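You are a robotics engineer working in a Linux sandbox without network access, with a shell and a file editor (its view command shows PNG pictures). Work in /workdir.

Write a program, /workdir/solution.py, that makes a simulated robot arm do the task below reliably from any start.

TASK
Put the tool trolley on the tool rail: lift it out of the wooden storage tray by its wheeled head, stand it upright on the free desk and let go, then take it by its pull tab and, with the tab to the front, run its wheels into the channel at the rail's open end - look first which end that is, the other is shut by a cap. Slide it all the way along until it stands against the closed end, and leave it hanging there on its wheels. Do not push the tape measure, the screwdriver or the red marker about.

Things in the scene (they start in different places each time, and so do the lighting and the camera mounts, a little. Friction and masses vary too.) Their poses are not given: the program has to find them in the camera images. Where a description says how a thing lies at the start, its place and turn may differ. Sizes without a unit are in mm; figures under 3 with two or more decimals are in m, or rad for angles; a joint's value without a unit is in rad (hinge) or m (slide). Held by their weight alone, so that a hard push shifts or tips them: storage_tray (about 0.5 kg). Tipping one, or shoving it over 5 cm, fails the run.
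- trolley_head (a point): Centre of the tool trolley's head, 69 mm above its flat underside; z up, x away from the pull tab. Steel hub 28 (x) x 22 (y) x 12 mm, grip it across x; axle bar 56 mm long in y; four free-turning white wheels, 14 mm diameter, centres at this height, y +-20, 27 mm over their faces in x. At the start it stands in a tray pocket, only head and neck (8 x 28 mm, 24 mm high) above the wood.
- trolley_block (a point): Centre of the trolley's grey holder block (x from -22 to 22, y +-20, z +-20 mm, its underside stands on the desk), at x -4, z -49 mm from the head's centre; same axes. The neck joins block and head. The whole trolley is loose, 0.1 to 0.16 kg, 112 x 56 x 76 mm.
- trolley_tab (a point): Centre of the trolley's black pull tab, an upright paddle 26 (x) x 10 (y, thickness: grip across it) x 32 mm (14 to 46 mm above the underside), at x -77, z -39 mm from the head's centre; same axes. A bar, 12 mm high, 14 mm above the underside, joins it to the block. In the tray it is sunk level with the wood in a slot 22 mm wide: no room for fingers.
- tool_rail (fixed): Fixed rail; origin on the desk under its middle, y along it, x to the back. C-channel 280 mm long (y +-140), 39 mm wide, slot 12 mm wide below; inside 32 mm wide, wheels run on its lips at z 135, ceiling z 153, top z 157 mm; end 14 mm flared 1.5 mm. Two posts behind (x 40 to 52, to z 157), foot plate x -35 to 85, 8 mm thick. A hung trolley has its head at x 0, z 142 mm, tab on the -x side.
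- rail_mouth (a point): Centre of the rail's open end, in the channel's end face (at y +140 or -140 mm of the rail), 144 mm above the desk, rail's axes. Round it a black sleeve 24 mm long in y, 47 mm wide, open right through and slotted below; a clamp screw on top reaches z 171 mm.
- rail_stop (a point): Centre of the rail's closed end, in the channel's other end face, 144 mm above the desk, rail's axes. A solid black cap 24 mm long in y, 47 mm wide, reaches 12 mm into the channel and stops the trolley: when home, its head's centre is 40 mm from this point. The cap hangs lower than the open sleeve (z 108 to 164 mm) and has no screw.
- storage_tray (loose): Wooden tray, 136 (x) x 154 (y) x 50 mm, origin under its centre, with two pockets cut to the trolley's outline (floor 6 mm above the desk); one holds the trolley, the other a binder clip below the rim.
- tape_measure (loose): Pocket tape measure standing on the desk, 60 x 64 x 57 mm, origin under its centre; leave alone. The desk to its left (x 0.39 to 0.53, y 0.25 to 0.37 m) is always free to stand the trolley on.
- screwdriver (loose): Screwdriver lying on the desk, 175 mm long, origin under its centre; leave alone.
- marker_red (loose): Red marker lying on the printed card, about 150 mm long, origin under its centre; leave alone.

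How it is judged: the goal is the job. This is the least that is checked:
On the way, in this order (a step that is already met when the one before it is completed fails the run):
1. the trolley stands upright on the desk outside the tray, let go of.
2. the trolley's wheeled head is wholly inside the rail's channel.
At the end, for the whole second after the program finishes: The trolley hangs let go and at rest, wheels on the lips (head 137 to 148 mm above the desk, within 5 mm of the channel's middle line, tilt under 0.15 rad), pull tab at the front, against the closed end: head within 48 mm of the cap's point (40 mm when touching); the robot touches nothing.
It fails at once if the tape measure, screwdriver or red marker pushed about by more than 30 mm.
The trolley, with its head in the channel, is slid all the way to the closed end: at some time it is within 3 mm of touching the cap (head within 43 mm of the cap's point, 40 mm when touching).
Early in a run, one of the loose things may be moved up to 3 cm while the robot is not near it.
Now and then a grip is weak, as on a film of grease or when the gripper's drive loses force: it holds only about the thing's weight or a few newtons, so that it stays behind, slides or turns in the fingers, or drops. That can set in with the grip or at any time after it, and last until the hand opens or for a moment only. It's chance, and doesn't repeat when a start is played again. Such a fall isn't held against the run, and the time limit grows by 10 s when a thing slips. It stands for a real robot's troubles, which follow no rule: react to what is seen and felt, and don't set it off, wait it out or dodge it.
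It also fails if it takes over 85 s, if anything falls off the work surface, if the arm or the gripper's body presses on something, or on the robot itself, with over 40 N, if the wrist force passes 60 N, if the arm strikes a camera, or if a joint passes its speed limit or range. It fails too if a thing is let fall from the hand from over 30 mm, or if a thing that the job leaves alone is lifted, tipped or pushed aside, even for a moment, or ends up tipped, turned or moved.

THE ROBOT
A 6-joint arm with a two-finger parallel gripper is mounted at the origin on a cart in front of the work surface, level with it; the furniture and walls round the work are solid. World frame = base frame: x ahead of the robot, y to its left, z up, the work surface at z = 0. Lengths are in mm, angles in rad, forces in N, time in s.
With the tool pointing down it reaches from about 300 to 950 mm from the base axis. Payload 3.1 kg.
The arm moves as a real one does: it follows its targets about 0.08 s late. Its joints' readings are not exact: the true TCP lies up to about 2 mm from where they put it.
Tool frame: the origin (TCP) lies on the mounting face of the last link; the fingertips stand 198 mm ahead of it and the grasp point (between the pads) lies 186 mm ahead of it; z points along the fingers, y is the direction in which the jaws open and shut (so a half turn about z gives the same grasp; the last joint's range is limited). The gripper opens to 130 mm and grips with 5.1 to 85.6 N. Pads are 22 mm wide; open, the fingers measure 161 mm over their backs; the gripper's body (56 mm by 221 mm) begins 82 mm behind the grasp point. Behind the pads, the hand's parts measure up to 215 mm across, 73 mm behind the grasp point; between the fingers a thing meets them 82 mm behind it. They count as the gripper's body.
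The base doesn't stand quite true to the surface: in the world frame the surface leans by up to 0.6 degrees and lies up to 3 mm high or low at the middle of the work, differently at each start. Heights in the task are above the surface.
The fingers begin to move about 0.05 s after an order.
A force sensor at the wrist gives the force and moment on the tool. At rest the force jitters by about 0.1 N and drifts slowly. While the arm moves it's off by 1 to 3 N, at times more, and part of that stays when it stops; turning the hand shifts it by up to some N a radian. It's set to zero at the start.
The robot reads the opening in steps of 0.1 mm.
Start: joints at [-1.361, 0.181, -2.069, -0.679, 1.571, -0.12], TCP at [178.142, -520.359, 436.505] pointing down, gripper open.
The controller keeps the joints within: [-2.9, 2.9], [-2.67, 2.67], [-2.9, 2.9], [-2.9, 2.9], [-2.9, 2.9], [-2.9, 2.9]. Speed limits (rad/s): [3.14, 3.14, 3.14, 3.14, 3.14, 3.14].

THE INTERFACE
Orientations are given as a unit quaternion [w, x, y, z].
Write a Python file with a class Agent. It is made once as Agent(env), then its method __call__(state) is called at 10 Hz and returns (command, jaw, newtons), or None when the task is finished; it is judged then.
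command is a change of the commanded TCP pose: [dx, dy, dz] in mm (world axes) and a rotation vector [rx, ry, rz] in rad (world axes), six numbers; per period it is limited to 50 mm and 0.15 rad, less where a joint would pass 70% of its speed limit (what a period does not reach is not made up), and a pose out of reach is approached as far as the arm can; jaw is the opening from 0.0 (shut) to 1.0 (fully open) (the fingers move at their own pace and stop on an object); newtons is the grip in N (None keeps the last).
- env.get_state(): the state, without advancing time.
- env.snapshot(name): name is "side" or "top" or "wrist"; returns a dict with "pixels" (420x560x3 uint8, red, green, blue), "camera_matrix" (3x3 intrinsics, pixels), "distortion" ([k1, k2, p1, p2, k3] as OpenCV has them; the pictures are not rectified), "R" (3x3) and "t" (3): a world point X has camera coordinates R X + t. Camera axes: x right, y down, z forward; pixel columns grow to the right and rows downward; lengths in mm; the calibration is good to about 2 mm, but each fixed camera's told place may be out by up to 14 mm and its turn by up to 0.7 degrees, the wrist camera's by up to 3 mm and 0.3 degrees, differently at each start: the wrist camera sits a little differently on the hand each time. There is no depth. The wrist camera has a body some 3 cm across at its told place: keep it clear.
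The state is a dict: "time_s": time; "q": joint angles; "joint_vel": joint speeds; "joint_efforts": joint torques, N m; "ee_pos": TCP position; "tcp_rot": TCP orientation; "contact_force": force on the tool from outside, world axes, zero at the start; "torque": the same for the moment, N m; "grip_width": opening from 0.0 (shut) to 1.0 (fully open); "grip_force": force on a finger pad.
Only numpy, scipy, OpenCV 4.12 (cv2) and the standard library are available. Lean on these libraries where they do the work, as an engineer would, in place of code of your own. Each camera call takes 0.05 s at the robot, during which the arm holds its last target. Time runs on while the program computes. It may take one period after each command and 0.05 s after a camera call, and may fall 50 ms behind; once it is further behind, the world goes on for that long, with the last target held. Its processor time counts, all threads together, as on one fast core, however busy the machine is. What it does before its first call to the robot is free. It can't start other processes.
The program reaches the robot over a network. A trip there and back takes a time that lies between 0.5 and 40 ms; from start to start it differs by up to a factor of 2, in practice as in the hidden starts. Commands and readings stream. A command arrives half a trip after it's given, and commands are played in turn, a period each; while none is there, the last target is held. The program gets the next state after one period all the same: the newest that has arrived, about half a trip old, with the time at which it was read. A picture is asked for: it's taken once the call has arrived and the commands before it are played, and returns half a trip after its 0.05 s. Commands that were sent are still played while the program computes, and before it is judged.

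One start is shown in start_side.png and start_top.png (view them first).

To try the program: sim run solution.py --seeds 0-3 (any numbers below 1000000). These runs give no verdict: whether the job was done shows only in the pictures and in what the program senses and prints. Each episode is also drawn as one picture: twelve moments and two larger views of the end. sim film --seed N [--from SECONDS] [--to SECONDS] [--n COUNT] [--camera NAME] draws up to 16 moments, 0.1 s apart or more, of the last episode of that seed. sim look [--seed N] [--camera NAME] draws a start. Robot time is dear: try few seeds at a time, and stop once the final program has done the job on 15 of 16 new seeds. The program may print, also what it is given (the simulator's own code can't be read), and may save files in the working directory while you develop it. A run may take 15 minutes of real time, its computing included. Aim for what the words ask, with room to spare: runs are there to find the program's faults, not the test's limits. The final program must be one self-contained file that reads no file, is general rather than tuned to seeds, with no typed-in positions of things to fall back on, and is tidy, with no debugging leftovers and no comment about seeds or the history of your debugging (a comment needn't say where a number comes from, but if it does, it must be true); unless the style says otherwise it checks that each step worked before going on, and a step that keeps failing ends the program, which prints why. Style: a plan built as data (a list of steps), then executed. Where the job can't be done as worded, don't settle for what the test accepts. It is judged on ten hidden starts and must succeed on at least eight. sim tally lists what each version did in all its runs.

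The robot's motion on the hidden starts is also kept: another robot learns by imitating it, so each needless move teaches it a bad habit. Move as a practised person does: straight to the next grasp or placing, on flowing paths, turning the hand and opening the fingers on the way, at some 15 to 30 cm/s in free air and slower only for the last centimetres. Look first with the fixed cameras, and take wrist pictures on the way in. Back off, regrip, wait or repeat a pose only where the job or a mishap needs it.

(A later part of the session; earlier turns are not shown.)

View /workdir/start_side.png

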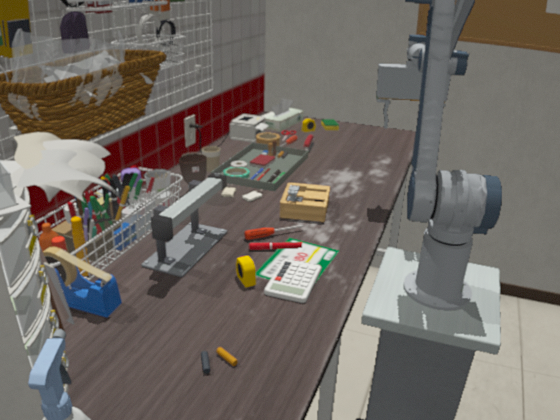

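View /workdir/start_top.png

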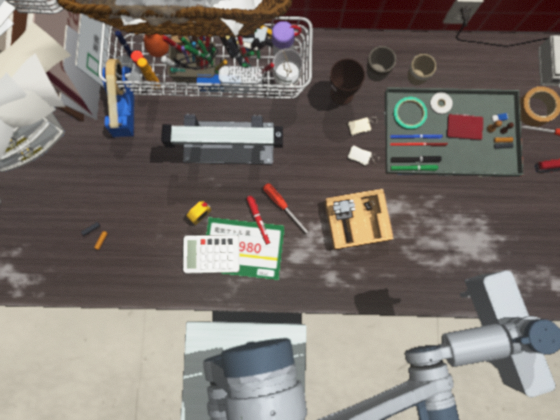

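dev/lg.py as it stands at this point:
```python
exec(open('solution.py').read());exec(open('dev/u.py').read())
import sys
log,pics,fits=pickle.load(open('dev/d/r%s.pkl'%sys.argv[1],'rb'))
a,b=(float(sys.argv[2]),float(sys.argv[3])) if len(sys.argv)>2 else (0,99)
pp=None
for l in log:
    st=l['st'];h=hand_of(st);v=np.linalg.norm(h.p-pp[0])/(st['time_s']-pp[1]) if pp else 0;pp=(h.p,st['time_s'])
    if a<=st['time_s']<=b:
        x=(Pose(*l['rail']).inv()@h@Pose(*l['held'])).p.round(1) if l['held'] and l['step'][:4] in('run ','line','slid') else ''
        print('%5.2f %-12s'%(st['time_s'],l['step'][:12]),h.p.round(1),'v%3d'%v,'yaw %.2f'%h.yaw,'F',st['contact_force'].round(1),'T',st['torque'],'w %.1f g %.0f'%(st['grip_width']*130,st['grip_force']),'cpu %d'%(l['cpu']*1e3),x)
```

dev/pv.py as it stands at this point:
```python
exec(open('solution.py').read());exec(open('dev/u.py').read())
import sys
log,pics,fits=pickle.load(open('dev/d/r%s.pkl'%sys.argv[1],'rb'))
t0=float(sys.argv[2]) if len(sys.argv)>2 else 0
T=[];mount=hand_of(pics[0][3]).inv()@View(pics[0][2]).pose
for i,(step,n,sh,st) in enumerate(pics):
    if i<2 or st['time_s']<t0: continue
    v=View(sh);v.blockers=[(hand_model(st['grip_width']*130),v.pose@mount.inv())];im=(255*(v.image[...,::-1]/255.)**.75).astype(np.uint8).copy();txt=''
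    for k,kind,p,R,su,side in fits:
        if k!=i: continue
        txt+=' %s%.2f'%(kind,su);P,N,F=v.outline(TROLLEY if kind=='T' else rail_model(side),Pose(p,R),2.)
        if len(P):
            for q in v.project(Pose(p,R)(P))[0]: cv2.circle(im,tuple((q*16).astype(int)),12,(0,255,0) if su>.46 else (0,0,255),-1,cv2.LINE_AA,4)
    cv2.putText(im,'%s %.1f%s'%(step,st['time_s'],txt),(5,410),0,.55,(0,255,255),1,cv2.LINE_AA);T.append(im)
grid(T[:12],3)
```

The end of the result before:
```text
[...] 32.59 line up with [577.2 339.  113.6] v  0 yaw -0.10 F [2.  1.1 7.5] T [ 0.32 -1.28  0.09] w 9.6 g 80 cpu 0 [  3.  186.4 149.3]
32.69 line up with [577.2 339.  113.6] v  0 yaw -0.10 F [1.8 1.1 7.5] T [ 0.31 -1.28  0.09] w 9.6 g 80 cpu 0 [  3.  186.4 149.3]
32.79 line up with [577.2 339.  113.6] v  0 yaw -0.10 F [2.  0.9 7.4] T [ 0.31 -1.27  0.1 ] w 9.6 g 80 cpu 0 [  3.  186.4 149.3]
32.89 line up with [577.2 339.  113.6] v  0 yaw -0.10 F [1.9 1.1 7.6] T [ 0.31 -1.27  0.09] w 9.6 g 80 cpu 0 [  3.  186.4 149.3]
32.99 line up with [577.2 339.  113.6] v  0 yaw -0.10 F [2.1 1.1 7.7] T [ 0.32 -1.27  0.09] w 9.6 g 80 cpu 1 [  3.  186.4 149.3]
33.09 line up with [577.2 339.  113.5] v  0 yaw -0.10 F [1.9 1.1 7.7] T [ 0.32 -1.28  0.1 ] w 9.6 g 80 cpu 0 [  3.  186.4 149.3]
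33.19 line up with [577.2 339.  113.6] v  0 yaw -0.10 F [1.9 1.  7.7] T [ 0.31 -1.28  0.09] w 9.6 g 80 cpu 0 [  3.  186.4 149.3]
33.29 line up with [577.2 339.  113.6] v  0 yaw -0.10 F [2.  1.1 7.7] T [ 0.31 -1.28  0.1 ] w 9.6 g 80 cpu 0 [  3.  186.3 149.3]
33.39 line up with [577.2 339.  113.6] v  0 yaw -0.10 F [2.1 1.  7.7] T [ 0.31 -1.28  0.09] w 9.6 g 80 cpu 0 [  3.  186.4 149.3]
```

```bash
cd /workdir; python3 dev/lg.py 7 10.4 16.6 | cut -c1-150; python3 dev/pv.py 7 10; sim film --seed 7 --from 20 --to 20.1 --n 1 --camera side
```

View /workdir/dev/T.png

```text
10.44 grip the tab [388.5 312.1  32.8] v  2 yaw -0.10 F [-0.3  0.1 -0. ] T [0.02 0.01 0.  ] w 29.2 g 0 cpu 0 
10.54 lift it by t [388.6 312.   32.8] v  1 yaw -0.11 F [-0.3 -0.   1.2] T [-0.01  0.03 -0.01] w 9.6 g 80 cpu 0 
10.64 lift it by t [388.6 312.   32.8] v  0 yaw -0.10 F [-0.4 -0.1  0.7] T [-0.02  0.01 -0.  ] w 9.6 g 80 cpu 0 
10.74 take stock   [388.3 311.9  33.4] v  6 yaw -0.10 F [-0.   0.4 -1. ] T [ 0.04 -0.03  0.  ] w 9.9 g 25 cpu 0 
10.84 take stock   [387.9 311.7  36.4] v 30 yaw -0.10 F [-0.5  0.2  0.8] T [ 0.01 -0.01 -0.  ] w 9.9 g 12 cpu 0 
10.94 take stock   [387.7 311.7  37.4] v 10 yaw -0.10 F [ 0.   0.  -0.5] T [ 0.02 -0.02  0.  ] w 9.9 g 12 cpu 5 
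11.14 put it back  [387.6 311.7  37.7] v  1 yaw -0.10 F [ 0.2  0.2 -0.7] T [ 0.03 -0.03  0.  ] w 9.9 g 12 cpu 51 
11.24 put it back  [387.6 311.7  37.7] v  0 yaw -0.10 F [ 0.1  0.1 -0.4] T [ 0.03 -0.03 -0.  ] w 9.9 g 12 cpu 0 
11.34 put it back  [387.6 311.8  37.5] v  1 yaw -0.10 F [-0.2 -0.   0.4] T [-0.    0.04 -0.01] w 9.9 g 12 cpu 0 
11.44 put it back  [387.8 312.   36.4] v 11 yaw -0.10 F [-0.5 -0.3 -0.1] T [ 0.01  0.05 -0.01] w 9.9 g 12 cpu 0 
11.54 put it back  [388.  312.2  34.9] v 15 yaw -0.10 F [-0.7  0.  -0.1] T [ 0.01  0.06 -0.  ] w 9.9 g 12 cpu 0 
11.64 put it back  [388.1 312.2  33.3] v 15 yaw -0.10 F [-0.6  0.   0.6] T [0.01 0.09 0.01] w 9.9 g 12 cpu 0 
11.74 put it back  [388.2 312.3  32.8] v  5 yaw -0.10 F [-0.3 -0.1 -0.3] T [0.01 0.01 0.  ] w 10.3 g 0 cpu 0 
11.84 find the tro [388.2 312.3  32.8] v  0 yaw -0.10 F [-0. -0.  0.] T [0.01 0.   0.01] w 30.6 g 0 cpu 0 
11.94 find the tro [388.2 312.3  32.8] v  0 yaw -0.10 F [-0.1  0.2  0.1] T [0.02 0.01 0.  ] w 47.4 g 0 cpu 4 
12.13 reach for th [388.2 312.2  32.8] v  0 yaw -0.10 F [-0.2  0.   0.1] T [0.01 0.01 0.  ] w 50.0 g 0 cpu 85 
12.32 grip the tab [388.1 312.2  33.1] v  1 yaw -0.10 F [-0.1  0.1 -0.1] T [0.01 0.   0.  ] w 50.0 g 0 cpu 33 
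12.43 grip the tab [387.9 312.2  33.2] v  2 yaw -0.10 F [-0.4 -0.3 -0.2] T [-0.01  0.03 -0.  ] w 49.6 g 0 cpu 0 
12.53 grip the tab [388.1 312.5  33.3] v  3 yaw -0.10 F [-0.2 -0.1 -0.1] T [-0.    0.01 -0.  ] w 29.2 g 0 cpu 0 
12.62 lift it by t [388.4 312.5  33.4] v  3 yaw -0.10 F [0.4 0.1 0.6] T [ 0.01 -0.   -0.01] w 9.6 g 80 cpu 0 
12.72 lift it by t [388.3 312.7  33.5] v  1 yaw -0.10 F [ 0.4  0.2 -0.4] T [ 0.03 -0.05 -0.  ] w 9.6 g 80 cpu 0 
12.82 lift it by t [387.7 313.   34.7] v 13 yaw -0.10 F [-0.2 -0.  -1.6] T [-0.02  0.07  0.  ] w 9.6 g 80 cpu 0 
12.93 lift it by t [387.8 313.1  38.3] v 35 yaw -0.10 F [-0.5  0.6 -1.5] T [0.02 0.08 0.  ] w 9.6 g 80 cpu 0 
13.03 lift it by t [387.9 313.2  43.8] v 55 yaw -0.10 F [ 0.3  0.3 -1.6] T [0.03 0.08 0.  ] w 9.6 g 80 cpu 7 
13.22 carry it to  [388.1 313.3  54.1] v 53 yaw -0.10 F [-0.2  0.4 -4. ] T [0.06 0.09 0.01] w 9.6 g 80 cpu 59 
13.32 carry it to  [388.1 312.5  62.2] v 80 yaw -0.10 F [ 0.7 -0.8 -2.6] T [0.02 0.08 0.  ] w 9.6 g 80 cpu 0 
13.42 carry it to  [388.6 312.2  74.5] v123 yaw -0.10 F [-0.5 -0.3 -1.9] T [0.02 0.08 0.  ] w 9.6 g 80 cpu 0 
13.52 carry it to  [389.  312.3  88.5] v139 yaw -0.10 F [-1.8 -1.3 -1.3] T [-0.08  0.19  0.  ] w 9.6 g 80 cpu 0 
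13.62 take stock   [393.2 316.1 102.2] v148 yaw -0.10 F [-1.6 -0.9 -1.2] T [-0.08  0.14 -0.  ] w 9.9 g 25 cpu 0 
13.72 take stock   [402.1 323.5 114.6] v169 yaw -0.10 F [1.4 0.7 0.1] T [ 0.12 -0.11  0.02] w 9.6 g 80 cpu 0 
13.82 take stock   [404.2 324.9 117.2] v 36 yaw -0.10 F [-0.   0.1 -0.8] T [0.04 0.08 0.01] w 9.6 g 80 cpu 0 
13.92 take stock   [403.8 324.7 116.8] v  6 yaw -0.10 F [-0.1 -0.  -1.3] T [0.02 0.1  0.01] w 9.6 g 80 cpu 5 
14.12 carry it to  [403.8 324.7 116.8] v  0 yaw -0.10 F [-0.2  0.2 -1.2] T [0.03 0.09 0.01] w 9.6 g 80 cpu 82 
14.22 carry it to  [404.2 324.8 116.9] v  4 yaw -0.10 F [-1.7 -0.6 -1.5] T [-0.05  0.19 -0.  ] w 9.6 g 80 cpu 1 
14.32 carry it to  [408.9 328.2 119.6] v 63 yaw -0.10 F [-1.7 -0.8 -1.8] T [-0.06  0.19 -0.  ] w 9.6 g 80 cpu 0 
14.42 carry it to  [418.7 335.3 124.7] v130 yaw -0.10 F [-1.3 -0.6 -2. ] T [-0.06  0.21 -0.  ] w 9.6 g 80 cpu 0 
14.52 carry it to  [433.5 346.1 132.4] v199 yaw -0.10 F [-1.8 -0.7 -2.3] T [-0.06  0.22 -0.  ] w 9.6 g 80 cpu 0 
14.62 carry it to  [453.4 360.5 142.8] v266 yaw -0.11 F [-1.5  1.5 -2. ] T [0.1  0.18 0.01] w 9.6 g 80 cpu 0 
14.72 carry it to  [475.3 372.7 152.1] v267 yaw -0.11 F [-0.9  1.3 -0. ] T [0.1  0.15 0.01] w 9.6 g 80 cpu 0 
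14.82 carry it to  [498.  380.6 158.4] v248 yaw -0.11 F [-0.7  2.2 -0.3] T [0.12 0.21 0.01] w 9.6 g 80 cpu 0 
14.92 carry it to  [522.7 382.8 161.6] v250 yaw -0.11 F [-0.   1.8  1.8] T [0.11 0.13 0.02] w 9.6 g 80 cpu 0 
15.02 carry it to  [545.5 380.4 162. ] v228 yaw -0.11 F [ 1.   0.  -1.2] T [0.09 0.09 0.01] w 9.6 g 80 cpu 0 
15.12 sight the mo [563.6 375.2 161.3] v189 yaw -0.11 F [ 2.4 -0.8 -0.5] T [0.   0.03 0.01] w 9.6 g 80 cpu 8 
15.32 line up with [575.1 373.5 160.5] v 57 yaw -0.11 F [-0.5  0.1 -1. ] T [0.06 0.25 0.01] w 9.6 g 80 cpu 106 [ -2.  219.2 195.5]
15.42 line up with [575.8 374.5 160.4] v 12 yaw -0.11 F [ 0.5  0.7 -0.3] T [0.07 0.12 0.02] w 9.6 g 80 cpu 0 [ -1.4 220.6 195.4]
15.52 line up with [576.8 373.  159.1] v 22 yaw -0.11 F [ 0.   1.  -0.1] T [0.07 0.15 0.01] w 9.6 g 80 cpu 0 [ -0.3 219.3 194.2]
15.62 line up with [576.8 367.5 154.3] v 73 yaw -0.11 F [-1.   0.4 -1.4] T [0.08 0.2  0.01] w 9.6 g 80 cpu 0 [  0.2 213.9 189.5]
15.72 line up with [576.  359.  146.1] v118 yaw -0.11 F [ 0.8 -0.1 -1.7] T [0.03 0.22 0.01] w 9.6 g 80 cpu 0 [  0.3 205.5 181.3]
15.82 line up with [575.2 350.4 136.4] v129 yaw -0.11 F [-0.1 -0.3 -1.5] T [0.   0.23 0.  ] w 9.6 g 80 cpu 0 [  0.3 196.9 171.6]
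15.92 line up with [575.  342.9 127.2] v118 yaw -0.11 F [-0.3 -0.  -1.6] T [0.01 0.23 0.  ] w 9.6 g 80 cpu 0 [  0.9 189.5 162.3]
16.02 line up with [575.2 337.8 119.3] v 94 yaw -0.11 F [-1.3 -0.7 -1. ] T [-0.07  0.21 -0.01] w 9.6 g 80 cpu 0 [  1.6 184.4 154.5]
16.12 line up with [574.4 337.9 113.9] v 54 yaw -0.11 F [-2.2 -0.4  2.2] T [-0.05  0.1  -0.02] w 9.6 g 80 cpu 0 [  0.8 184.4 149.1]
16.22 line up with [575.2 338.5 112.5] v 17 yaw -0.11 F [-1.7 -1.2  6.3] T [-0.29 -0.46 -0.21] w 9.6 g 80 cpu 0 [  1.3 185.1 148.3]
16.32 line up with [575.5 339.1 112. ] v  8 yaw -0.11 F [-3.9 -1.4  9.6] T [-0.27 -0.21 -0.16] w 9.6 g 80 cpu 0 [  1.4 185.7 147.9]
16.42 line up with [575.6 339.2 112.1] v  1 yaw -0.11 F [-3.8 -1.1  9.7] T [-0.18 -0.17 -0.12] w 9.6 g 80 cpu 0 [  1.5 185.8 148.1]
16.52 line up with [575.6 339.2 112.1] v  0 yaw -0.11 F [-3.8 -1.2  9.6] T [-0.18 -0.17 -0.11] w 9.6 g 80 cpu 0 [  1.5 185.8 148.1]
picture: /workdir/pics/part_1_7.png
```

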